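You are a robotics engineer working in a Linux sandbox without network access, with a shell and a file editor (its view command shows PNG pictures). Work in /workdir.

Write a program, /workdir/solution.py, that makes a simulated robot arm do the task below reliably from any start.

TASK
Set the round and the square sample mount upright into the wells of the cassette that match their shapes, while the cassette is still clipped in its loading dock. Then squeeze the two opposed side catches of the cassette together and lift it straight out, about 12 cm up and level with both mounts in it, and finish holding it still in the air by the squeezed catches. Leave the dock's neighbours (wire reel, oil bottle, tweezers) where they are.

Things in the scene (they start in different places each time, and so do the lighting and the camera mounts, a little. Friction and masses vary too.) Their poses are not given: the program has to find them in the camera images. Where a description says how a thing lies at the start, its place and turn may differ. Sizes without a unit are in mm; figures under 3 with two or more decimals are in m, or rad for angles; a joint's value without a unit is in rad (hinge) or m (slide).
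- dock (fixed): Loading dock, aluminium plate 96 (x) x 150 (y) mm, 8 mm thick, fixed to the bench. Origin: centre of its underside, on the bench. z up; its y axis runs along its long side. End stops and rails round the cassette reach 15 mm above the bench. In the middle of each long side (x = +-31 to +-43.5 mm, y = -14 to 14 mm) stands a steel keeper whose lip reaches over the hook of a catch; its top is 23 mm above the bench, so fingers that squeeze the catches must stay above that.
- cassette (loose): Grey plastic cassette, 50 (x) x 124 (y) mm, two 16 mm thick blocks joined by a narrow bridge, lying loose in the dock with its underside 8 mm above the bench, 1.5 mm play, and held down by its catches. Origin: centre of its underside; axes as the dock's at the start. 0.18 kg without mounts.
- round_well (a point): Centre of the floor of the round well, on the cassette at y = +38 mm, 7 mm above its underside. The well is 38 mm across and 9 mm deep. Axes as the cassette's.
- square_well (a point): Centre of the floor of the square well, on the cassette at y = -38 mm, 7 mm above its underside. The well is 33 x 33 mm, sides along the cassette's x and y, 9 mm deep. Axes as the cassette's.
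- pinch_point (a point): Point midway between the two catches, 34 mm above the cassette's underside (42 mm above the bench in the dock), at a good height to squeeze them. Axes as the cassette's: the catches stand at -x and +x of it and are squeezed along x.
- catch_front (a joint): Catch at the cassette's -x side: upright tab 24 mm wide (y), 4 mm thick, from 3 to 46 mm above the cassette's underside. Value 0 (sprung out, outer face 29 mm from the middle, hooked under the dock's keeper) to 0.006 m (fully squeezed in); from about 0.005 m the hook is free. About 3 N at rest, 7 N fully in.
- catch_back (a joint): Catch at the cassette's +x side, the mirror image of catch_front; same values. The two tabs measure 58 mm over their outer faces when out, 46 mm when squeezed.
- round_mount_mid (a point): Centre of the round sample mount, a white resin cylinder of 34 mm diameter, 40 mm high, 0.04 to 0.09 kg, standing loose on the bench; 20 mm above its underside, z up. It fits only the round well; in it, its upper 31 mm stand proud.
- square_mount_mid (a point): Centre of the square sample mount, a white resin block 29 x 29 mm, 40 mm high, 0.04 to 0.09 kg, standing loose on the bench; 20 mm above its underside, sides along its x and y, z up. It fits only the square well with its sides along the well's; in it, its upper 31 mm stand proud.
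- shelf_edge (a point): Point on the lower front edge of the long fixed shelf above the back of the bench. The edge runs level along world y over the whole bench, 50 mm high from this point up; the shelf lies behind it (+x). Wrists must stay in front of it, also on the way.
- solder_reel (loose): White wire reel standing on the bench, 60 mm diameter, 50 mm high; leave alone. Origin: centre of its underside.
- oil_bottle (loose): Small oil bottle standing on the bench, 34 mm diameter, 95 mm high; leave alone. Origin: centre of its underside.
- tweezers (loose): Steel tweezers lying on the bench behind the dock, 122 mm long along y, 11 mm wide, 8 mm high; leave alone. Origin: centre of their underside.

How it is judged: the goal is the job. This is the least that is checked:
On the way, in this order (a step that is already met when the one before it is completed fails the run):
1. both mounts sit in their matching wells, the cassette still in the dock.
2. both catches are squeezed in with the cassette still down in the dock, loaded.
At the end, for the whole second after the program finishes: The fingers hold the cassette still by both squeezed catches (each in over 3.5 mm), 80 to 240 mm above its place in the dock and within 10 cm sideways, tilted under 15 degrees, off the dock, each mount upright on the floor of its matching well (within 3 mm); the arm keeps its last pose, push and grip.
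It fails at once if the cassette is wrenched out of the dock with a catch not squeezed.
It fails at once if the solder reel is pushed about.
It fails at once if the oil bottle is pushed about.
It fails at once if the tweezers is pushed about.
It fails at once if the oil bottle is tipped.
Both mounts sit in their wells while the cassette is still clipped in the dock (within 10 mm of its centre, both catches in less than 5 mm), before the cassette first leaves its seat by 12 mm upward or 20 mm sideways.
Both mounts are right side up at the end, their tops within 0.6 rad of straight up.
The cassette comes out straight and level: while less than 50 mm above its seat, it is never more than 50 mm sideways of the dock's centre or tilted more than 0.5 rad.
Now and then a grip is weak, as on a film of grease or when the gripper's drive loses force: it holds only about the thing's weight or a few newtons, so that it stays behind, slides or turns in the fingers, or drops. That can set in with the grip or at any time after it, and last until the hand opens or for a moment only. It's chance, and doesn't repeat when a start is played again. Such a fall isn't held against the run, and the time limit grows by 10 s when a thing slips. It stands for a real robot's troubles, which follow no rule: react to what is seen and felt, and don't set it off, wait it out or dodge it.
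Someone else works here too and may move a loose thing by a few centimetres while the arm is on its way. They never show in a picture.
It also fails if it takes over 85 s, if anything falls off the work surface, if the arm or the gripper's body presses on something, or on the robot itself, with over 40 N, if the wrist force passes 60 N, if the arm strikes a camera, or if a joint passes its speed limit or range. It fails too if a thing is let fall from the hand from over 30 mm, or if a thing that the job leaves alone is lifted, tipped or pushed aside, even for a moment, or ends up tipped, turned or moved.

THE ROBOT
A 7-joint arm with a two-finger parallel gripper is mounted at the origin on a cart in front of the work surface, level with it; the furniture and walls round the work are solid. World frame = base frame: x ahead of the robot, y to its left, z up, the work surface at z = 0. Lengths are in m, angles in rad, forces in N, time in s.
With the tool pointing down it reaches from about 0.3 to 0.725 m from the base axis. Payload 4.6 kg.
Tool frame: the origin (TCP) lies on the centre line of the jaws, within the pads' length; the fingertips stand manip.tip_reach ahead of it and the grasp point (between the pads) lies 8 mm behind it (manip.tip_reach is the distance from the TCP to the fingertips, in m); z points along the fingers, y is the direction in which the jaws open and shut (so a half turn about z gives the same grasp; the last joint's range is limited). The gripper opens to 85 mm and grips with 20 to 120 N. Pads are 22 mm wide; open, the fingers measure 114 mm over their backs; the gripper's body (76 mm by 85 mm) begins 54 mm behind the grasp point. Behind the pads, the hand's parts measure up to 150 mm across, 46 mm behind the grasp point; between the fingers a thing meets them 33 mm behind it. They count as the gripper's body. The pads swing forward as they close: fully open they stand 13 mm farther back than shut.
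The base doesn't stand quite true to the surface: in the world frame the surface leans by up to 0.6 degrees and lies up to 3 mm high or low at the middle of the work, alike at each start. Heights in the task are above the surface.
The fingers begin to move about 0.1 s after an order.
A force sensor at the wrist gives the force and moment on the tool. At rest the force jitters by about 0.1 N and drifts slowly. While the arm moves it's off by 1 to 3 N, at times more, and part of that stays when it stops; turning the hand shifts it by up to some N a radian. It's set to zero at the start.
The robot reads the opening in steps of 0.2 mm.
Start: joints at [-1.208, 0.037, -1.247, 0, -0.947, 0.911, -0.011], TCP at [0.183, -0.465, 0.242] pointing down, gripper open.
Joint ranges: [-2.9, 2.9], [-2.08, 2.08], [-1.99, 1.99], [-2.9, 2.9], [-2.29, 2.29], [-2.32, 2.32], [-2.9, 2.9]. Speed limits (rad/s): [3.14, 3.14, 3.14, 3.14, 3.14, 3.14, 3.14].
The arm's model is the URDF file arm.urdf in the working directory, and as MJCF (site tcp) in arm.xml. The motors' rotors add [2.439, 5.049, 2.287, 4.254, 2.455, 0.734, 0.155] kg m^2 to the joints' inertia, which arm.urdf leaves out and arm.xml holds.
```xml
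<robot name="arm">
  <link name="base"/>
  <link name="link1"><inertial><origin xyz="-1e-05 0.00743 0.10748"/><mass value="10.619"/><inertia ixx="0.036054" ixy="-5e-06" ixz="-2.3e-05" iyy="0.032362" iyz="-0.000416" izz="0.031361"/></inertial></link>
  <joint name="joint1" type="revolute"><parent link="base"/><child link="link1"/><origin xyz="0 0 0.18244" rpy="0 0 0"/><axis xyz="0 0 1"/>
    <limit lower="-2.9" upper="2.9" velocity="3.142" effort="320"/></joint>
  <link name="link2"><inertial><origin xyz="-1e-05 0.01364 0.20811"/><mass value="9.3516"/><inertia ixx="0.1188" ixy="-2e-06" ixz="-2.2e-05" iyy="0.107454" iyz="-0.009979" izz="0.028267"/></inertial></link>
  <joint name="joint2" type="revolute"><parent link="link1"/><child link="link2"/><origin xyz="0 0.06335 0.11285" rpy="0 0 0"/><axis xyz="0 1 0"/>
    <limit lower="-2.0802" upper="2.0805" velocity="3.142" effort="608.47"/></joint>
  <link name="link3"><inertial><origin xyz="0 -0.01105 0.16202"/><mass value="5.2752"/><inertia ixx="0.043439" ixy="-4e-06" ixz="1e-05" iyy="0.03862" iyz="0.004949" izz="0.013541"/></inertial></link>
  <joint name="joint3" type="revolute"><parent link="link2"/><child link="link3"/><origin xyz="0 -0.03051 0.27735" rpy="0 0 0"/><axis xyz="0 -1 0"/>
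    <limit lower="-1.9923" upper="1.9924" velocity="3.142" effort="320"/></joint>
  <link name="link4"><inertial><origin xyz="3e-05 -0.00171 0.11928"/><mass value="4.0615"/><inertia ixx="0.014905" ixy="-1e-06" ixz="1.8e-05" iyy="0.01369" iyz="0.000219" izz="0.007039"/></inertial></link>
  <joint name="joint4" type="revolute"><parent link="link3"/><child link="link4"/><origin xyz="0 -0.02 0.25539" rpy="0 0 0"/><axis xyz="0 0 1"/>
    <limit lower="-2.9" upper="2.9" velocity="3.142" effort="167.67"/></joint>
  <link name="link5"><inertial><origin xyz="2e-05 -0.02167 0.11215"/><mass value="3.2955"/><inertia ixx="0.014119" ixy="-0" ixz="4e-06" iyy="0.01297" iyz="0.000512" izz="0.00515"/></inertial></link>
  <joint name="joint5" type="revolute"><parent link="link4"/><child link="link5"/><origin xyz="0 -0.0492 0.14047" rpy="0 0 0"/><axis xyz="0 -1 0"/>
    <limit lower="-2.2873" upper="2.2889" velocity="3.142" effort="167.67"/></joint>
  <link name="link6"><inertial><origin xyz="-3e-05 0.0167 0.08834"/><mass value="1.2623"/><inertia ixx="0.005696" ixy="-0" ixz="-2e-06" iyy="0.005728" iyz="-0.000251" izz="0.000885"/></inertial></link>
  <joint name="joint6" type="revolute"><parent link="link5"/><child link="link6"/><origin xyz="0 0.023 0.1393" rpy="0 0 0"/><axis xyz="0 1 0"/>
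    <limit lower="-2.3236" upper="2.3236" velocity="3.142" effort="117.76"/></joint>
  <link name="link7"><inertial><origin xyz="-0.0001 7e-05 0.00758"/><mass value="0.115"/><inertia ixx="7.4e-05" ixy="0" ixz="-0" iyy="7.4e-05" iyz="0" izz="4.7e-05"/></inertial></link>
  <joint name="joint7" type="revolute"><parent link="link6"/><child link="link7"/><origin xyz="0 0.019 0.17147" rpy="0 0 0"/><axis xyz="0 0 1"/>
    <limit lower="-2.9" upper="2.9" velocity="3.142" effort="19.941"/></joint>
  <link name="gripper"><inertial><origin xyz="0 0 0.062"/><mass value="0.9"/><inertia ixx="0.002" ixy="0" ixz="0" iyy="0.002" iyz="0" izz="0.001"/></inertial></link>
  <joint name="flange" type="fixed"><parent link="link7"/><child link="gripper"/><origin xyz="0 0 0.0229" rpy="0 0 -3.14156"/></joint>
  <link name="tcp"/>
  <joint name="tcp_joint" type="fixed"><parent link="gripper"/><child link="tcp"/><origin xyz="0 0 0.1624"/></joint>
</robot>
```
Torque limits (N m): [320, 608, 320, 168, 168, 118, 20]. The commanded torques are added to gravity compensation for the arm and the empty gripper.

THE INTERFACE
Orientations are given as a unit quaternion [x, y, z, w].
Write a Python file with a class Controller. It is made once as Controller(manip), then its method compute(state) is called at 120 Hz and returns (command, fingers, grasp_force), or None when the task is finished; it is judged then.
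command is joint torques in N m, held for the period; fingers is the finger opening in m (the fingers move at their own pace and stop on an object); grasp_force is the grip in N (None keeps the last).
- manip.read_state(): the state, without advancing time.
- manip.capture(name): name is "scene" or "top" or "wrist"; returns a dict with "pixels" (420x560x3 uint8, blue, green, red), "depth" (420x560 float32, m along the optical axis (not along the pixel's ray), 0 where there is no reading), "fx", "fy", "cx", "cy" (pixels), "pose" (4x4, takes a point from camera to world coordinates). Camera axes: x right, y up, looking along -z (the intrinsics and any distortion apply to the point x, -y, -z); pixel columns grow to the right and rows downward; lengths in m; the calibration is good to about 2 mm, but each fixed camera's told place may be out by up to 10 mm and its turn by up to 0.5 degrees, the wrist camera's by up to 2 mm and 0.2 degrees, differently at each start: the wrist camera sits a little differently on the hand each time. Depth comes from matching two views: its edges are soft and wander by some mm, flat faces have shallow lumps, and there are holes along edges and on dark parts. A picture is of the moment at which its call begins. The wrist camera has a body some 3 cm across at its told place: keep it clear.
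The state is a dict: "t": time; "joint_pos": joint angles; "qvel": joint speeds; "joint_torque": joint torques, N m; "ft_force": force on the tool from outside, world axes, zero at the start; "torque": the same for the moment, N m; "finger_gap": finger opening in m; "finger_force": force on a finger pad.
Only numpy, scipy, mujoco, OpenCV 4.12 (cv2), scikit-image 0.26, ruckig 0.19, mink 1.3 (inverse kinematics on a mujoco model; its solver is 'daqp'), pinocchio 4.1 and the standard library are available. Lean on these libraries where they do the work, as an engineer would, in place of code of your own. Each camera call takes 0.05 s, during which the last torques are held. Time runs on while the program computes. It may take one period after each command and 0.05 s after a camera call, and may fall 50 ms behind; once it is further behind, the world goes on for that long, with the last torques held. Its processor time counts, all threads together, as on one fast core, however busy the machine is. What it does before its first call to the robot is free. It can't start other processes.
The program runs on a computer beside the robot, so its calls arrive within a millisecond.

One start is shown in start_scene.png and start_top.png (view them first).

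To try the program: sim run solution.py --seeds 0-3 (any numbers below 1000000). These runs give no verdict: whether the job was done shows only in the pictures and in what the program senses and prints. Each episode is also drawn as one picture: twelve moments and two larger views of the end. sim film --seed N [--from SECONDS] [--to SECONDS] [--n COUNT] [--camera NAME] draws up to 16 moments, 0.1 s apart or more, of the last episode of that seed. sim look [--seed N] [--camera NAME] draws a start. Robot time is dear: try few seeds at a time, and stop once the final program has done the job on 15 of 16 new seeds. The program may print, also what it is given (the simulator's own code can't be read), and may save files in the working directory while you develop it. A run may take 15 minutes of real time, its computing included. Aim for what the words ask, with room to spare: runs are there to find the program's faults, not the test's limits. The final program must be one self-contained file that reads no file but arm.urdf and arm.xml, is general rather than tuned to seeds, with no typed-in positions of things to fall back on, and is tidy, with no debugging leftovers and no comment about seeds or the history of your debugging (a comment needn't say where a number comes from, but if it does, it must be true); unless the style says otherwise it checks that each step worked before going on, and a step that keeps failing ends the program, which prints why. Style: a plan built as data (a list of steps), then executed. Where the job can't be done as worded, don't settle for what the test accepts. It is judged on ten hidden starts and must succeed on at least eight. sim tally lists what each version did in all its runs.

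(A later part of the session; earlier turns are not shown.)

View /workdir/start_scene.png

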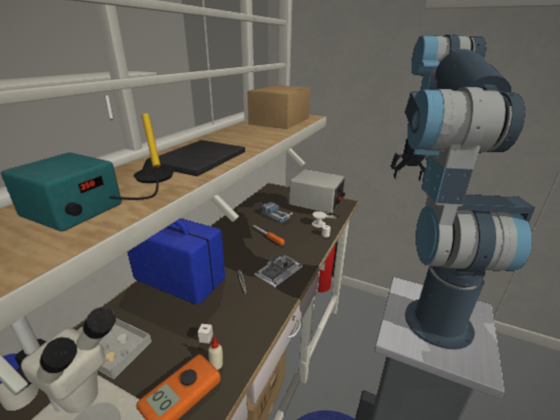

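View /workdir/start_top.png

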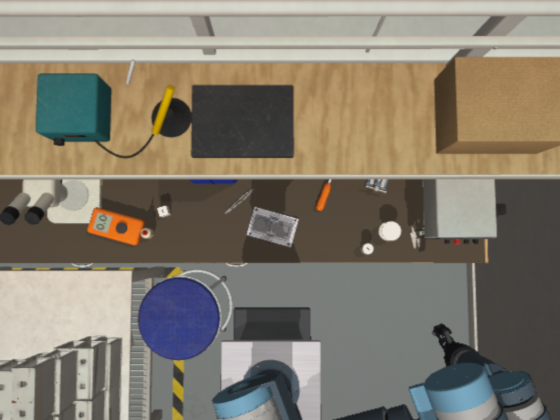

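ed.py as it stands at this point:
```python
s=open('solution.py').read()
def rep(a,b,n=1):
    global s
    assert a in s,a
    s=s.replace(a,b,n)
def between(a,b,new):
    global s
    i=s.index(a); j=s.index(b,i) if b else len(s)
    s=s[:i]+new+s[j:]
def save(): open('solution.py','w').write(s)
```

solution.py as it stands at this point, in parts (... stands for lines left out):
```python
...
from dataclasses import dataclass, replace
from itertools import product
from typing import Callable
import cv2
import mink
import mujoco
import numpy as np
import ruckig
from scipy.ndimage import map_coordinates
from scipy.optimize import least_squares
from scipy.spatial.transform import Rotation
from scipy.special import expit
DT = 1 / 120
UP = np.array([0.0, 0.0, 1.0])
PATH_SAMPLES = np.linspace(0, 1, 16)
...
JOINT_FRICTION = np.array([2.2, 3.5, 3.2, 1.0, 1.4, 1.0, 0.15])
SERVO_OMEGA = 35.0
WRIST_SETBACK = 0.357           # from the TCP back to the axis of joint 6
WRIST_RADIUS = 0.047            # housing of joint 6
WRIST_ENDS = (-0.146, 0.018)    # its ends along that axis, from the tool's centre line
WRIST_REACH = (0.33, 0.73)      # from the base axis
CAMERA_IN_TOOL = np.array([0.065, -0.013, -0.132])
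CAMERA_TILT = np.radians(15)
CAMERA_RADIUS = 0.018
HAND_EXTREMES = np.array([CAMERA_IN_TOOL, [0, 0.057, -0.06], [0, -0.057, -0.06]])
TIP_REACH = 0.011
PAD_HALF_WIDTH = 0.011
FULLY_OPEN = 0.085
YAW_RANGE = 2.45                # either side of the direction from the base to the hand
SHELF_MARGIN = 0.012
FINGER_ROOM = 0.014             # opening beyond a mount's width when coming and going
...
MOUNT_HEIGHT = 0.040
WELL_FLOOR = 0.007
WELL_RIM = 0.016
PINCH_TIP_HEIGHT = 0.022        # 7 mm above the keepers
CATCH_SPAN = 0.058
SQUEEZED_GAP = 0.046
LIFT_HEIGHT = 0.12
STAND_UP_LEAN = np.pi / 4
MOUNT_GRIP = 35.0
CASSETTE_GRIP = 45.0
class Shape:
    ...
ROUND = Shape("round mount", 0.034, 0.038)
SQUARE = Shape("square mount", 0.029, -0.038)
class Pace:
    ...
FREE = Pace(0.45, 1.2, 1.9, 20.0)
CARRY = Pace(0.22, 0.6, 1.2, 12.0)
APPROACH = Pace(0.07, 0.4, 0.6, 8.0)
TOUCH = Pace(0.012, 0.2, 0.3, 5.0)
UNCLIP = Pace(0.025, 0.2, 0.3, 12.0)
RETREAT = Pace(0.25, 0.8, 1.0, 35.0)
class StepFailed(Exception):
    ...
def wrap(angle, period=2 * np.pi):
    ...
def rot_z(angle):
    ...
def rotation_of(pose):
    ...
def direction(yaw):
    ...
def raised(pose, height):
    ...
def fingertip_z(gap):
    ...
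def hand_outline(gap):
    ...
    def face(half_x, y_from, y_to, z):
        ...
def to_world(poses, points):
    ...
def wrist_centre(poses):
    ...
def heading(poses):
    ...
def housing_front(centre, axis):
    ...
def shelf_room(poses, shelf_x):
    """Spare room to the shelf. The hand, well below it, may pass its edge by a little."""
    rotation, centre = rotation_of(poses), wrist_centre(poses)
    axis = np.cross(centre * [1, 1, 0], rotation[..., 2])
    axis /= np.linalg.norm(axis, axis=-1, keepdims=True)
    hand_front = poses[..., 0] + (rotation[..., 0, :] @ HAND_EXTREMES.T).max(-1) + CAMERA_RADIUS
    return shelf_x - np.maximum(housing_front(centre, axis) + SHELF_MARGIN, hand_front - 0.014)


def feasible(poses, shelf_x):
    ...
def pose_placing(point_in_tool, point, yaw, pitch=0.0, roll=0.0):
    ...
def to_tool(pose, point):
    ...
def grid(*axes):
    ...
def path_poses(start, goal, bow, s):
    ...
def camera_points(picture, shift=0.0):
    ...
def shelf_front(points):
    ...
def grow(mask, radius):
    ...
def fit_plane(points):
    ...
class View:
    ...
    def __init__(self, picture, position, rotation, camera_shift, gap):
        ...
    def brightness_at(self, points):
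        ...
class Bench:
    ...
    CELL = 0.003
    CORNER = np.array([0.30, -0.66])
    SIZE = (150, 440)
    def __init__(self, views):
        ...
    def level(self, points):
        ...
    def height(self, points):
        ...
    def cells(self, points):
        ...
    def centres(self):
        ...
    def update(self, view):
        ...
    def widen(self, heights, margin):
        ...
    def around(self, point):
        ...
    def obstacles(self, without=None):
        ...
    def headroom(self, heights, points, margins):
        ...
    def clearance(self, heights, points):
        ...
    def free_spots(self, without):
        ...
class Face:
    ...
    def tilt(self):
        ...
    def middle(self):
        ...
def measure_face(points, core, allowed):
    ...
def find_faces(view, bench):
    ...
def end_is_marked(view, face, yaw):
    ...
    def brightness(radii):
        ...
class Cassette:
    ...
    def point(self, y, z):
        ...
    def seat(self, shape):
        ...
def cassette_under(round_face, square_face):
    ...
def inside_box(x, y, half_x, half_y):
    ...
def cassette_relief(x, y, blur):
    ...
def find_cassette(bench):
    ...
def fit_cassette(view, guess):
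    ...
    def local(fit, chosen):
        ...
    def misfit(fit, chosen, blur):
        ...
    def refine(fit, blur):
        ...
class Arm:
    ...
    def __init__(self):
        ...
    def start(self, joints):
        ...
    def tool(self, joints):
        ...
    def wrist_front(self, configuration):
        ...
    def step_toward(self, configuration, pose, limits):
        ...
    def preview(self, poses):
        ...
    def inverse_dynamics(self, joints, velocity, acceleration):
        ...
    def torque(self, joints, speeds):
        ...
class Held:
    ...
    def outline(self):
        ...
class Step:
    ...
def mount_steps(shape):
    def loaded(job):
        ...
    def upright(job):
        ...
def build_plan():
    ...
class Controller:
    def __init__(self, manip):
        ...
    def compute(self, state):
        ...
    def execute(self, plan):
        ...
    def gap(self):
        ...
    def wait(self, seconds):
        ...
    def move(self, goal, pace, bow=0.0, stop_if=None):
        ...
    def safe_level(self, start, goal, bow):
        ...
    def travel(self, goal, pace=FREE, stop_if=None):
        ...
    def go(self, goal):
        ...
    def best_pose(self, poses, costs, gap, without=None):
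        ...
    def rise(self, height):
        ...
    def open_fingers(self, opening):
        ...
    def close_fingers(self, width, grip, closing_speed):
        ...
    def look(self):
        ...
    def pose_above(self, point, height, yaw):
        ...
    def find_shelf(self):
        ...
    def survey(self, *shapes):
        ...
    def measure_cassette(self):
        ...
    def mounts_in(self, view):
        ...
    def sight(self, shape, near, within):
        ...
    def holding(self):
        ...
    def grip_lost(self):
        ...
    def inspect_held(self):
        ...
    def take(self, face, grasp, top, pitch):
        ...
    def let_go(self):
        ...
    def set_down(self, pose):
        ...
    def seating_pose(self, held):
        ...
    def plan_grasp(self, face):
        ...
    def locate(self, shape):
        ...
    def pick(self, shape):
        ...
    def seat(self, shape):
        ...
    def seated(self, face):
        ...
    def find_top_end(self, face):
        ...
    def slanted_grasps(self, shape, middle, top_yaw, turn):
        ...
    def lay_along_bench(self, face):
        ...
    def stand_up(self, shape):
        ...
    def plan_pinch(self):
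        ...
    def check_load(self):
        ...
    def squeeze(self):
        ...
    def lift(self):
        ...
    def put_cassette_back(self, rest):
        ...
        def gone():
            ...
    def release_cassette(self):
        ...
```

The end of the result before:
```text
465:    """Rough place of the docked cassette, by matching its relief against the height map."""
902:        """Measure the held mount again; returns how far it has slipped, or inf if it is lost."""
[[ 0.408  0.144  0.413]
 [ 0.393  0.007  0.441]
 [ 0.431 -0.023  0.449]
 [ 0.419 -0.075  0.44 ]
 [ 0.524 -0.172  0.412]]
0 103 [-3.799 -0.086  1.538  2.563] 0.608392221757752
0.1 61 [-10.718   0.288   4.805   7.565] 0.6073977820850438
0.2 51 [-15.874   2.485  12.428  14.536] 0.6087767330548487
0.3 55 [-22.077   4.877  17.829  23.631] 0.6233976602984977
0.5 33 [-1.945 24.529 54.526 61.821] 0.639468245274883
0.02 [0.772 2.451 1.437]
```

```bash
cd /workdir; python - <<'E'
from ed import *
rep('''    return shelf_x - np.maximum(housing_front(centre, axis) + SHELF_MARGIN, hand_front - 0.014)''','''    margin = SHELF_MARGIN + 0.13 * axis[..., 2] ** 2    # the axis is only estimated when leaning sideways
    return shelf_x - np.maximum(housing_front(centre, axis) + margin, hand_front - 0.014)''')
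save()
E
wc -l solution.py; cat solution.py
```

```text
1210 solution.py
"""Load two sample mounts into a docked cassette, then unclip the cassette and lift it out.

The job is the list of steps made by build_plan(). Each step is a generator that yields
once per control period and raises StepFailed when its own check fails.

A hand pose is the array [x, y, z, yaw, pitch, roll]. With all angles zero the fingers point
down and the wrist camera is on the +x side. Pitch leans the wrist away from the camera's
side, about the jaw axis, so a gripped thing stays upright while only the yaw changes.
"""
from dataclasses import dataclass, replace
from itertools import product
from typing import Callable

import cv2
import mink
import mujoco
import numpy as np
import ruckig
from scipy.ndimage import map_coordinates
from scipy.optimize import least_squares
from scipy.spatial.transform import Rotation
from scipy.special import expit

DT = 1 / 120
UP = np.array([0.0, 0.0, 1.0])
PATH_SAMPLES = np.linspace(0, 1, 16)

# Arm and hand.
JOINT_FRICTION = np.array([2.2, 3.5, 3.2, 1.0, 1.4, 1.0, 0.15])
SERVO_OMEGA = 35.0
WRIST_SETBACK = 0.357           # from the TCP back to the axis of joint 6
WRIST_RADIUS = 0.047            # housing of joint 6
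WRIST_ENDS = (-0.146, 0.018)    # its ends along that axis, from the tool's centre line
WRIST_REACH = (0.33, 0.73)      # from the base axis
CAMERA_IN_TOOL = np.array([0.065, -0.013, -0.132])
CAMERA_TILT = np.radians(15)
CAMERA_RADIUS = 0.018
HAND_EXTREMES = np.array([CAMERA_IN_TOOL, [0, 0.057, -0.06], [0, -0.057, -0.06]])
TIP_REACH = 0.011
PAD_HALF_WIDTH = 0.011
FULLY_OPEN = 0.085
YAW_RANGE = 2.45                # either side of the direction from the base to the hand
SHELF_MARGIN = 0.012
FINGER_ROOM = 0.014             # opening beyond a mount's width when coming and going

# Mounts and cassette; heights are above the cassette's underside.
MOUNT_HEIGHT = 0.040
WELL_FLOOR = 0.007
WELL_RIM = 0.016
PINCH_TIP_HEIGHT = 0.022        # 7 mm above the keepers
CATCH_SPAN = 0.058
SQUEEZED_GAP = 0.046
LIFT_HEIGHT = 0.12
STAND_UP_LEAN = np.pi / 4
MOUNT_GRIP = 35.0
CASSETTE_GRIP = 45.0


@dataclass(frozen=True)
class Shape:
    name: str
    width: float
    well_y: float


ROUND = Shape("round mount", 0.034, 0.038)
SQUARE = Shape("square mount", 0.029, -0.038)


@dataclass(frozen=True)
class Pace:
    speed: float
    acceleration: float
    turn_rate: float
    force_limit: float


FREE = Pace(0.45, 1.2, 1.9, 20.0)
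CARRY = Pace(0.22, 0.6, 1.2, 12.0)
APPROACH = Pace(0.07, 0.4, 0.6, 8.0)
TOUCH = Pace(0.012, 0.2, 0.3, 5.0)
UNCLIP = Pace(0.025, 0.2, 0.3, 12.0)
RETREAT = Pace(0.25, 0.8, 1.0, 35.0)


class StepFailed(Exception):
    """A step's own check has failed."""


# ---------------------------------------------------------------- geometry

def wrap(angle, period=2 * np.pi):
    return (angle + period / 2) % period - period / 2


def rot_z(angle):
    return Rotation.from_euler("z", angle).as_matrix()


def rotation_of(pose):
    """Tool rotation of one pose or of a stack of poses."""
    return Rotation.from_euler("ZYX", pose[..., 3:] * [1, -1, 1] + [0, 0, np.pi]).as_matrix()


def direction(yaw):
    return np.stack([np.cos(yaw), np.sin(yaw), np.zeros_like(yaw)], -1)


def raised(pose, height):
    return pose + [0, 0, height, 0, 0, 0]


def fingertip_z(gap):
    """Fingertips' place along the tool axis: the pads swing back as they open."""
    return TIP_REACH - 0.013 * (gap / FULLY_OPEN) ** 2.4


def hand_outline(gap):
    """Points on the leading faces of pads, linkages, body and camera, in the tool frame."""
    def face(half_x, y_from, y_to, z):
        xs = np.linspace(-half_x, half_x, int(2 * half_x / 0.008) + 2)
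        ys = np.linspace(y_from, y_to, int((y_to - y_from) / 0.008) + 2)
        return np.array(list(product(xs, ys, [z])))

    tip, inner = fingertip_z(gap), gap / 2
    finger = np.vstack([face(PAD_HALF_WIDTH, inner, inner + 0.015, tip),
                        face(0.020, inner, inner + 0.020, tip - 0.034),
                        face(0.020, inner + 0.020, inner + 0.033, tip - 0.050),
                        face(0.020, 0.045, max(0.068, inner + 0.033), -0.062)])
    camera = face(CAMERA_RADIUS, -CAMERA_RADIUS, CAMERA_RADIUS, CAMERA_RADIUS) + CAMERA_IN_TOOL
    body = face(0.038, -0.043, 0.043, -0.062)
    flanks = [body[abs(body[:, 0]) > 0.037] - [0, 0, back] for back in (0.012, 0.024, 0.04, 0.06, 0.08)]
    return np.vstack([finger, finger * [1, -1, 1], body, *flanks, camera])


def to_world(poses, points):
    """Tool-frame points in the world, for one pose or for each of a stack of poses."""
    return points @ rotation_of(poses).swapaxes(-1, -2) + (poses[:, None, :3] if poses.ndim > 1 else poses[:3])


def wrist_centre(poses):
    return poses[..., :3] - WRIST_SETBACK * rotation_of(poses)[..., 2]


def heading(poses):
    """Direction from the base to the wrist."""
    wrist = wrist_centre(poses)
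    return np.arctan2(wrist[..., 1], wrist[..., 0])


def housing_front(centre, axis):
    """Largest world x of the joint 6 housing."""
    along = axis[..., 0]
    return (centre[..., 0] + np.maximum(*(end * along for end in WRIST_ENDS))
            + WRIST_RADIUS * np.sqrt(1 - along ** 2))


def shelf_room(poses, shelf_x):
    """Spare room to the shelf. The hand, well below it, may pass its edge by a little."""
    rotation, centre = rotation_of(poses), wrist_centre(poses)
    axis = np.cross(centre * [1, 1, 0], rotation[..., 2])
    axis /= np.linalg.norm(axis, axis=-1, keepdims=True)
    hand_front = poses[..., 0] + (rotation[..., 0, :] @ HAND_EXTREMES.T).max(-1) + CAMERA_RADIUS
    margin = SHELF_MARGIN + 0.13 * axis[..., 2] ** 2    # the axis is only estimated when leaning sideways
    return shelf_x - np.maximum(housing_front(centre, axis) + margin, hand_front - 0.014)


def feasible(poses, shelf_x):
    wrist = wrist_centre(poses)
    reach = np.hypot(wrist[..., 0], wrist[..., 1])
    return ((shelf_room(poses, shelf_x) >= 0) & (abs(poses[..., 3] - heading(poses)) < YAW_RANGE)
            & (WRIST_REACH[0] < reach) & (reach < WRIST_REACH[1]))


def pose_placing(point_in_tool, point, yaw, pitch=0.0, roll=0.0):
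    """The pose (or poses) with these angles that puts a tool-frame point at a world point."""
    angles = np.stack(np.broadcast_arrays(yaw, pitch, roll), -1).astype(float)
    pose = np.concatenate([np.zeros_like(angles), angles], -1)
    pose[..., :3] = point - (rotation_of(pose) @ np.asarray(point_in_tool)[..., None])[..., 0]
    return pose


def to_tool(pose, point):
    return (point - pose[:3]) @ rotation_of(pose)


def grid(*axes):
    """Every combination of the values on the axes, as one array per axis."""
    return [values.ravel() for values in np.meshgrid(*axes)]


def path_poses(start, goal, bow, s):
    """Poses along a path on which hand and wrist both run straight, but for a bow toward the robot."""
    s = np.asarray(s)
    poses = start + (goal - start) * s[..., None]
    poses[..., 0] -= bow * 4 * s * (1 - s)
    first, last = ((pose[4] - 1j * pose[5]) * np.exp(1j * pose[3]) for pose in (start, goal))
    lean = (first + (last - first) * s) * np.exp(-1j * poses[..., 3])
    poses[..., 4], poses[..., 5] = lean.real, -lean.imag
    return poses


# ---------------------------------------------------------------- perception

def camera_points(picture, shift=0.0):
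    depth = picture["depth"]
    rows, columns = (np.arange(n, dtype=np.float32) for n in depth.shape)
    local = cv2.merge([depth * (columns - np.float32(picture["cx"])) / np.float32(picture["fx"]),
                       depth * (np.float32(picture["cy"]) - rows[:, None]) / np.float32(picture["fy"]),
                       -depth])
    pose = picture["pose"][:3].copy()
    pose[:, 3] += shift
    return cv2.transform(local, pose)


def shelf_front(points):
    """World x of the shelf's front face: the nearest surface well above the bench."""
    x, y, z = points.T
    x = x[(x > 0.45) & (abs(y) < 0.55) & (z > 0.25) & (z < 0.6)]
    if len(x) < 300:
        raise StepFailed("the shelf is not in view")
    return float(np.median(x[x < np.percentile(x, 2) + 0.012]))


def grow(mask, radius):
    return cv2.dilate(mask.view(np.uint8), np.ones((2 * radius + 1,) * 2, np.uint8)).view(bool)


def fit_plane(points):
    centre = points.mean(0, dtype=float)
    normal = np.linalg.eigh(np.cov(points.T))[1][:, 0]
    return centre, normal * np.sign(normal[2])


class View:
    """A wrist picture as world points, with slopes and a mask of the hand."""

    def __init__(self, picture, position, rotation, camera_shift, gap):
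        self.picture, self.position, self.rotation = picture, position, rotation
        self.offset = rotation @ camera_shift
        depth = picture["depth"]
        patched = np.where(depth > 0, depth, cv2.medianBlur(depth, 5))
        self.points = camera_points({**picture, "depth": patched}, self.offset)
        self.valid = patched > 0
        smooth = cv2.blur(self.points, (3, 3))
        (ax, ay, az), (bx, by, bz) = (cv2.split(cv2.Sobel(smooth, cv2.CV_32F, *order, ksize=5))
                                      for order in ((1, 0), (0, 1)))
        nx, ny, nz = ay * bz - az * by, az * bx - ax * bz, ax * by - ay * bx
        length = np.sqrt(nx * nx + ny * ny + nz * nz + 1e-20)
        self.flatness = abs(nz) / length
        rx, ry, rz = cv2.split(smooth - picture["pose"][:3, 3].astype(np.float32))
        self.facing = abs(nx * rx + ny * ry + nz * rz) / length / np.sqrt(rx * rx + ry * ry + rz * rz + 1e-20)
        _, saturation, value = cv2.split(cv2.cvtColor(cv2.blur(picture["pixels"], (2, 2)), cv2.COLOR_BGR2HSV))
        self.pale = (saturation < 70) & (value > 65)
        x, y, z = cv2.split(cv2.transform(self.points, np.c_[rotation.T, -position @ rotation]))
        self.hand = grow(self.valid & (z < fingertip_z(gap)) & (abs(x) < 0.025 - 0.3 * z)
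                         & (abs(y) < gap / 2 + 0.02 - 0.6 * z), 7)

    def brightness_at(self, points):
        picture = self.picture
        x, y, z = ((points - self.offset - picture["pose"][:3, 3]) @ picture["pose"][:3, :3]).T
        return map_coordinates(picture["pixels"][..., 1].astype(np.float32),
                               [picture["cy"] + picture["fy"] * y / z, picture["cx"] - picture["fx"] * x / z],
                               order=1, mode="nearest")


class Bench:
    """The bench's plane and a map of the heights of what stands on it."""

    CELL = 0.003
    CORNER = np.array([0.30, -0.66])
    SIZE = (150, 440)

    def __init__(self, views):
        points = np.vstack([v.points[::6, ::6][v.valid[::6, ::6]] for v in views]).astype(float)
        points = points[abs(points[:, 2]) < 0.012]
        design = np.c_[points[:, :2], np.ones(len(points))]
        self.plane = least_squares(lambda w: design @ w - points[:, 2], [0, 0, np.median(points[:, 2])],
                                   jac=lambda w: design, loss="cauchy", f_scale=0.001, max_nfev=10).x
        self.heights = np.zeros(self.SIZE, np.float32)
        self.seen = np.zeros(self.SIZE, bool)
        for view in views:
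            self.update(view)

    def level(self, points):
        return points[..., 0] * self.plane[0] + points[..., 1] * self.plane[1] + self.plane[2]

    def height(self, points):
        return points[..., 2] - self.level(points)

    def cells(self, points):
        index = ((points[..., :2] - self.CORNER) / self.CELL).astype(int)
        return index[..., 0].clip(0, self.SIZE[0] - 1), index[..., 1].clip(0, self.SIZE[1] - 1)

    def centres(self):
        return np.stack(np.indices(self.SIZE), -1) * self.CELL + self.CORNER + self.CELL / 2

    def update(self, view):
        """Raise cells to what the view shows; lower them only where it shows level ground.

        Surfaces that run along the line of sight are smears at depth edges and are left out.
        """
        use = cv2.erode((view.valid & ~view.hand & (view.facing > 0.25)).view(np.uint8), None).view(bool)
        points, flat = view.points[::2, ::2][use[::2, ::2]], view.flatness[::2, ::2][use[::2, ::2]] > 0.9
        height = self.height(points)
        flat &= height > -0.02
        level_cells = self.cells(points[flat])
        self.heights[level_cells], self.seen[level_cells] = 0, True
        np.maximum.at(self.heights, self.cells(points), height.astype(np.float32))

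    def widen(self, heights, margin):
        size = 2 * round(margin / self.CELL) + 1
        return cv2.dilate(heights, cv2.getStructuringElement(cv2.MORPH_ELLIPSE, (size, size)))

    def around(self, point):
        """The cells that a mount at this point may cover."""
        return np.linalg.norm(self.centres() - point[:2], axis=-1) < 0.029

    def obstacles(self, without=None):
        """The height map, less the mount at one place.

        The bottle's thin tip blurs and its far side is hidden, so whatever is that tall is padded.
        """
        tip = np.where(self.heights > 0.078, self.heights + 0.008, 0).astype(np.float32)
        neck = np.float32(0.060) * (self.heights > 0.068)
        heights = np.maximum.reduce([self.heights, self.widen(tip, self.CELL), self.widen(neck, 0.009)])
        if without is not None:
            heights[self.around(without)] = 0
        return heights

    def headroom(self, heights, points, margins):
        """For each sideways margin, the least height of each set of points over the obstacles."""
        height, cells = self.height(points), self.cells(points)
        return np.array([(height - self.widen(heights, margin)[cells]).min(-1) for margin in margins])

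    def clearance(self, heights, points):
        """The widest margin, up to 18 mm, that each set of points keeps when coming down; < 0 if none."""
        margins = np.arange(7) * self.CELL
        kept = self.headroom(heights, points, margins) > np.minimum(margins, 0.006)[:, None] / 2
        return self.CELL * (kept.sum(0) - 1)

    def free_spots(self, without):
        """Points on the bench well away from its edge and from everything on it."""
        seen = cv2.morphologyEx(self.seen.view(np.uint8), cv2.MORPH_CLOSE, np.ones((5, 5), np.uint8))
        free = seen & (self.obstacles(without) < 0.004)
        room = cv2.distanceTransform(free, cv2.DIST_L2, 3)[::7, ::7] * self.CELL
        spots = self.centres()[::7, ::7][room > 0.7 * min(room.max(), 0.08)]
        return np.c_[spots, self.level(spots)]


@dataclass
class Face:
    """The upward face of a mount. For one on its side, yaw is the direction of its axis."""
    shape: Shape
    centre: np.ndarray
    normal: np.ndarray
    yaw: float
    standing: bool

    @property
    def tilt(self):
        return np.arccos(self.normal[2])

    @property
    def middle(self):
        """Centre of the mount's body."""
        return self.centre - UP * (MOUNT_HEIGHT if self.standing else self.shape.width) / 2


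def measure_face(points, core, allowed):
    """Grow a flat patch to its outline; returns its centre, normal and outline in its plane."""
    centre, normal = fit_plane(points[core])
    offset = (points - centre) @ normal
< truncated lines 375-934 >
...n the {shape.name}")
        self.bench.heights[self.bench.around(face.centre)] = 0

    def let_go(self):
        """Open the fingers a little and draw the hand up off the mount."""
        held, self.held = self.held, None
        self.mounts[held.shape].centre = to_world(self.arm.pose, held.top)
        yield from self.open_fingers(max(self.gap, held.shape.width) + FINGER_ROOM)
        yield from self.rise(0.07)

    def set_down(self, pose):
        """Carry the mount to this pose, lower it until it touches, and let go. False if it was lost."""
        for _ in range(3):
            nearby = np.linalg.norm(self.arm.pose - pose) < 0.02
            if nearby or self.grip_lost() or (yield from self.travel(raised(pose, 0.018), CARRY, self.grip_lost)):
                break
            yield from self.rise(0.02)
        kept = self.holding()
        if kept:
            if not nearby:
                yield from self.move(raised(pose, 0.008), replace(APPROACH, speed=0.03))
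            yield from self.move(raised(pose, -0.003), TOUCH)
        yield from self.let_go()
        return kept

    # ------------------------------------------------------------ mounts

    def seating_pose(self, held):
        """The handiest pose that stands the held mount in its well, or None."""
        poses = pose_placing(held.top, self.cassette.seat(held.shape),
                             wrap(self.cassette.yaw + np.arange(4) * np.pi / 2), held.pitch)
        return min(poses[feasible(poses, self.shelf_x)], default=None,
                   key=lambda pose: abs(pose[3] - self.arm.pose[3]))

    def plan_grasp(self, face):
        """Choose yaw, lean and depth of a grasp from above, or None if there is no room for one."""
        shape = face.shape
        if not face.standing:
            yaws, depths = wrap(face.yaw + np.array([0, np.pi])), [shape.width / 2 + 0.006]
        elif shape is SQUARE:
            yaws, depths = wrap(face.yaw + np.arange(4) * np.pi / 2), [0.018, 0.013]
        else:
            yaws, depths = np.radians(np.arange(-135, 136, 15)), [0.018, 0.013]
        yaw, pitch, depth = grid(yaws, np.radians(np.arange(0, 29, 1.5 if len(yaws) <= 4 else 3)), depths)
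        sink = depth - PAD_HALF_WIDTH * np.sin(pitch) / 2
        top = np.c_[sink * np.tan(pitch) / 2, 0 * sink, fingertip_z(shape.width) - sink / np.cos(pitch)]
        poses = pose_placing(top, face.centre, yaw, pitch)
        seatable = np.any([feasible(pose_placing(top, self.cassette.seat(shape), wrap(turn), pitch), self.shelf_x)
                           for turn in self.cassette.yaw + np.arange(4) * np.pi / 2], axis=0)
        costs = pitch + 0.08 * (abs(yaw - self.arm.pose[3]) + abs(yaw)) + 60 * (depths[0] - depth)
        best = self.best_pose(poses[seatable], costs[seatable], shape.width + FINGER_ROOM, face.centre)
        return None if best is None else poses[seatable][best]

    def locate(self, shape):
        """Look down on the mount where it was last seen; failing that, search the bench."""
        self.opening = FULLY_OPEN
        for _ in range(2):
            place = self.mounts[shape].centre.copy()
            place[2] = self.bench.level(place) + MOUNT_HEIGHT
            yield from self.go(self.pose_above(place + [0.02, 0, 0], 0.235, 0.0))
            face = yield from self.sight(shape, place, 0.15)
            if face is not None:
                self.mounts[shape] = face
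                if self.seated(face):
                    self.loaded.add(shape)
                return
            yield from self.survey(shape)
        raise StepFailed(f"the {shape.name} cannot be made out from close by")

    def pick(self, shape):
        face = self.mounts[shape]
        grasp = self.plan_grasp(face)
        if grasp is None:
            raise StepFailed(f"there is no room to grasp the {shape.name}")
        yield from self.take(face, grasp, to_tool(grasp, face.centre), grasp[4])
        yield from self.move(raised(self.held.home, 0.012), APPROACH, stop_if=self.grip_lost)
        askew = 0.05 * face.tilt
        if (yield from self.inspect_held()) > 0.003 + askew:
            yield from self.set_down(self.held.home)
            raise StepFailed(f"the {shape.name} did not come up firmly")

    def seat(self, shape):
        """Carry the mount over its well, measure it in the hand, and lower it until it touches."""
        goal = self.seating_pose(self.held)
        for nudge in (0.0, 0.002, -0.002, 0.004, -0.004):
            if goal is None:
                break
            arrived = yield from self.travel(raised(goal, 0.032), CARRY, self.grip_lost)
            if (yield from self.inspect_held()) == np.inf:
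                break
            goal = self.seating_pose(self.held)
            if goal is None or not arrived:
                continue
            goal[:3] += nudge * direction(goal[3])
            if (yield from self.move(raised(goal, 0.012), APPROACH, stop_if=self.grip_lost)):
                yield from self.wait(0.1)
                yield from self.move(raised(goal, -0.003), TOUCH, stop_if=self.grip_lost)
            if self.arm.pose[2] - goal[2] < 0.004 or self.grip_lost():
                yield from self.let_go()
                face = yield from self.sight(shape, self.cassette.seat(shape), 0.02)
                if face is None or not self.seated(face):
                    raise StepFailed(f"the {shape.name} is not sitting in its well")
                self.mounts[shape] = face
                self.loaded.add(shape)
                return
            yield from self.move(raised(goal, 0.032), RETREAT)
        kept = yield from self.set_down(self.held.home)
        raise StepFailed(f"the {shape.name} " + ("would not go into its well" if kept else "fell"))

    def seated(self, face):
        error = face.centre - self.cassette.seat(face.shape)
        return face.standing and np.hypot(*error[:2]) < 0.006 and abs(error[2]) < 0.003 and face.tilt < 0.08

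    # ------------------------------------------------------------ a mount that has toppled

    def find_top_end(self, face):
        """Look at one end of a lying mount; returns the yaw toward its top, or None if out of sight."""
        end, turn = grid([face.yaw, face.yaw + np.pi], [0, np.pi])
        poses = pose_placing(CAMERA_IN_TOOL, face.middle + 0.16 * direction(end) + 0.25 * UP,
                             wrap(end + turn), np.where(turn, 0.5, -0.2))
        best = self.best_pose(poses, abs(poses[:, 3] - self.arm.pose[3]), FULLY_OPEN)
        if best is None:
            return None
        yield from self.go(poses[best])
        view = yield from self.look()
        return end[best] + (0 if end_is_marked(view, face, end[best]) else np.pi)

    def slanted_grasps(self, shape, middle, top_yaw, turn):
        """Grasps of a lying mount with the hand leaning over its top; turn is 0 or pi."""
        return pose_placing([0, 0, fingertip_z(shape.width) - 0.002], middle + 0.004 * direction(top_yaw),
                            wrap(top_yaw + turn), np.where(turn, STAND_UP_LEAN, -STAND_UP_LEAN))

    def lay_along_bench(self, face):
        """Move a lying mount to an open spot, with its axis along the bench."""
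        shape = face.shape
        grasp = self.plan_grasp(face)
        spots = self.bench.free_spots(face.centre) + UP * shape.width / 2
        obstacles, outline = self.bench.obstacles(face.centre), hand_outline(shape.width + FINGER_ROOM)
        room = np.full(len(spots), np.inf)
        for top_yaw in (np.pi / 2, -np.pi / 2):
            leaning = self.slanted_grasps(shape, spots, top_yaw, np.full(len(spots), np.pi))
            room = np.minimum(room, np.where(feasible(leaning, self.shelf_x),
                                             self.bench.clearance(obstacles, to_world(leaning, outline)), -1))
        if grasp is None or not (room >= 0).any():
            raise StepFailed(f"there is no room to move the lying {shape.name}")
        spot = spots[np.argmax(np.where(room < 0, -1, room - 0.02 * np.linalg.norm(spots - face.centre, axis=1)))]
        middle = to_tool(grasp, face.middle)
        poses = pose_placing(middle, spot, np.array([np.pi / 2, -np.pi / 2]), grasp[4])
        best = self.best_pose(poses, abs(poses[:, 3] - grasp[3]), shape.width + FINGER_ROOM, face.centre)
        if best is None:
            raise StepFailed(f"there is no room to put down the lying {shape.name}")
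        yield from self.take(face, grasp, to_tool(grasp, face.centre), grasp[4])
        if not (yield from self.set_down(poses[best])):
            raise StepFailed(f"the {shape.name} fell")

    def stand_up(self, shape):
        """Grip a lying mount leaning one way and put it down upright leaning the other way."""
        gap = shape.width + FINGER_ROOM
        for moved in (False, True):
            face = self.mounts[shape]
            top_yaw = (yield from self.find_top_end(face)) if face.tilt < 0.15 or shape is ROUND else None
            if top_yaw is not None:
                grasps = self.slanted_grasps(shape, face.middle, top_yaw, np.array([0, np.pi]))
                best = self.best_pose(grasps, abs(grasps[:, 3] - self.arm.pose[3]), gap, face.centre)
                if best is not None:
                    break
            if moved:
                raise StepFailed(f"there is no room to stand the {shape.name} up")
            yield from self.lay_along_bench(face)
            yield from self.locate(shape)
            if self.mounts[shape].standing:
                return
        grasp = grasps[best]
        top = to_tool(grasp, face.middle + direction(top_yaw) * MOUNT_HEIGHT / 2)
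        spots = self.bench.free_spots(face.centre)
        index, yaw = grid(np.arange(len(spots)), np.radians(np.arange(-120, 121, 30)))
        poses = pose_placing(top, spots[index] + MOUNT_HEIGHT * UP, yaw, -grasp[4])
        costs = 3 * np.linalg.norm(spots[index] - face.centre, axis=1) + 0.2 * abs(yaw - grasp[3])
        best = self.best_pose(poses, costs, gap, face.centre)
        if best is None:
            raise StepFailed(f"there is no room to stand the {shape.name} up")
        yield from self.take(face, grasp, top, -grasp[4])
        yield from self.set_down(poses[best])
        yield from self.locate(shape)
        if not self.mounts[shape].standing:
            raise StepFailed(f"the {shape.name} did not stay upright")

    # ------------------------------------------------------------ cassette

    def plan_pinch(self):
        """Jaws across the catches, leaning as little as the shelf allows."""
        side, pitch, roll = grid([-1, 1], np.radians([0, 4, 8]), np.radians(np.arange(7)))
        yaw = wrap(self.cassette.yaw, np.pi) + side * np.pi / 2
        pinch = self.cassette.point(0, PINCH_TIP_HEIGHT + 0.012) + np.outer(PAD_HALF_WIDTH * np.sin(pitch), UP)
        poses = pose_placing([0, 0, fingertip_z(CATCH_SPAN) - 0.012], pinch, yaw, pitch, -side * roll)
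        costs = pitch + 4 * roll + 0.01 * abs(yaw - self.arm.pose[3])
        usable = feasible(poses, self.shelf_x)
        if not usable.any():
            raise StepFailed("the cassette is too far under the shelf")
        return poses[np.argmin(np.where(usable, costs, np.inf))]

    def check_load(self):
        """See both mounts in their wells. Once unclipped, the cassette may be out of its seat."""
        self.opening = FULLY_OPEN
        yaw = self.plan_pinch()[3]
        yield from self.go(self.pose_above(self.cassette.origin + 0.045 * direction(yaw), 0.27, yaw))
        view = yield from self.look()
        faces = {face.shape: face for face in reversed(self.mounts_in(view))}
        self.mounts.update(faces)
        self.loaded = {shape for shape, face in faces.items() if self.seated(face)}
        if self.unclipped and len(faces) == 2 and len(self.loaded) < 2:
            moved = cassette_under(faces[ROUND], faces[SQUARE])
            if moved is not None:
                self.cassette, self.loaded = moved, set(faces)
        for shape in (ROUND, SQUARE):
            if shape not in self.loaded:
                raise StepFailed(f"the {shape.name} is not in its well")

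    def squeeze(self):
        pinch = self.plan_pinch()
        self.opening = CATCH_SPAN + 0.016
        yield from self.go(raised(pinch, 0.05))
        if not (yield from self.move(pinch, APPROACH)):
            yield from self.rise(0.05)
            raise StepFailed("the fingers met something beside the catches")
        yield from self.close_fingers(CATCH_SPAN, CASSETTE_GRIP, 0.018)
        self.unclipped = True
        home = self.arm.pose.copy()
        witness = max(self.mounts.values(), key=lambda face: face.centre @ direction(home[3]))
        self.held = Held(witness.shape, to_tool(home, witness.centre) * [1, 0, 1], home[4],
                         (SQUEEZED_GAP - 0.008, SQUEEZED_GAP + 0.0005), home)
        if (yield from self.inspect_held()) > 0.005 + 0.03 * abs(self.cassette.dip):
            why = "the cassette shifted" if self.holding() else f"the finger gap is {self.gap * 1000:.1f} mm"
            yield from self.release_cassette()
            raise StepFailed(f"the catches are not squeezed properly: {why}")

    def lift(self):
        """Lift in stages, checking by the mount under the camera that the cassette keeps its place."""
        home = self.held.home
        rest = to_world(home, self.held.top)
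        for height, pace in ((0.008, UNCLIP), (0.022, UNCLIP), (LIFT_HEIGHT, CARRY)):
            goal = raised(home, height)
            level = np.r_[goal[:4], self.held.pitch, goal[5]]
            if height == LIFT_HEIGHT and feasible(level, self.shelf_x):
                goal = level
            firm = ((yield from self.move(goal, pace, stop_if=self.grip_lost))
                    and (yield from self.inspect_held()) < 0.0025)
            if not firm:
                break
        if firm:
            yield from self.wait(0.3)
            if (yield from self.inspect_held()) < 0.0012:
                return
        yield from self.put_cassette_back(rest)
        raise StepFailed("the cassette did not come up firmly")

    def put_cassette_back(self, rest):
        """Lower the cassette, allowing for its slip, until it touches."""
        yield from self.inspect_held()
        held = self.held
        goal = pose_placing(held.top, rest, held.home[3], held.pitch, held.home[5])
        if not feasible(goal, self.shelf_x):
            goal = held.home.copy()
        goal[2] = max(goal[2], held.home[2])

        def gone():
            return self.gap < held.gaps[0]

        if not gone() and self.arm.pose[2] > goal[2] + 0.025:
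            yield from self.move(raised(goal, 0.025), CARRY, stop_if=gone)
        if not gone():
            yield from self.move(goal, replace(UNCLIP, force_limit=8.0), stop_if=gone)
        yield from self.release_cassette()

    def release_cassette(self):
        self.held = None
        yield from self.open_fingers(CATCH_SPAN + 0.016)
        yield from self.rise(0.04)
```

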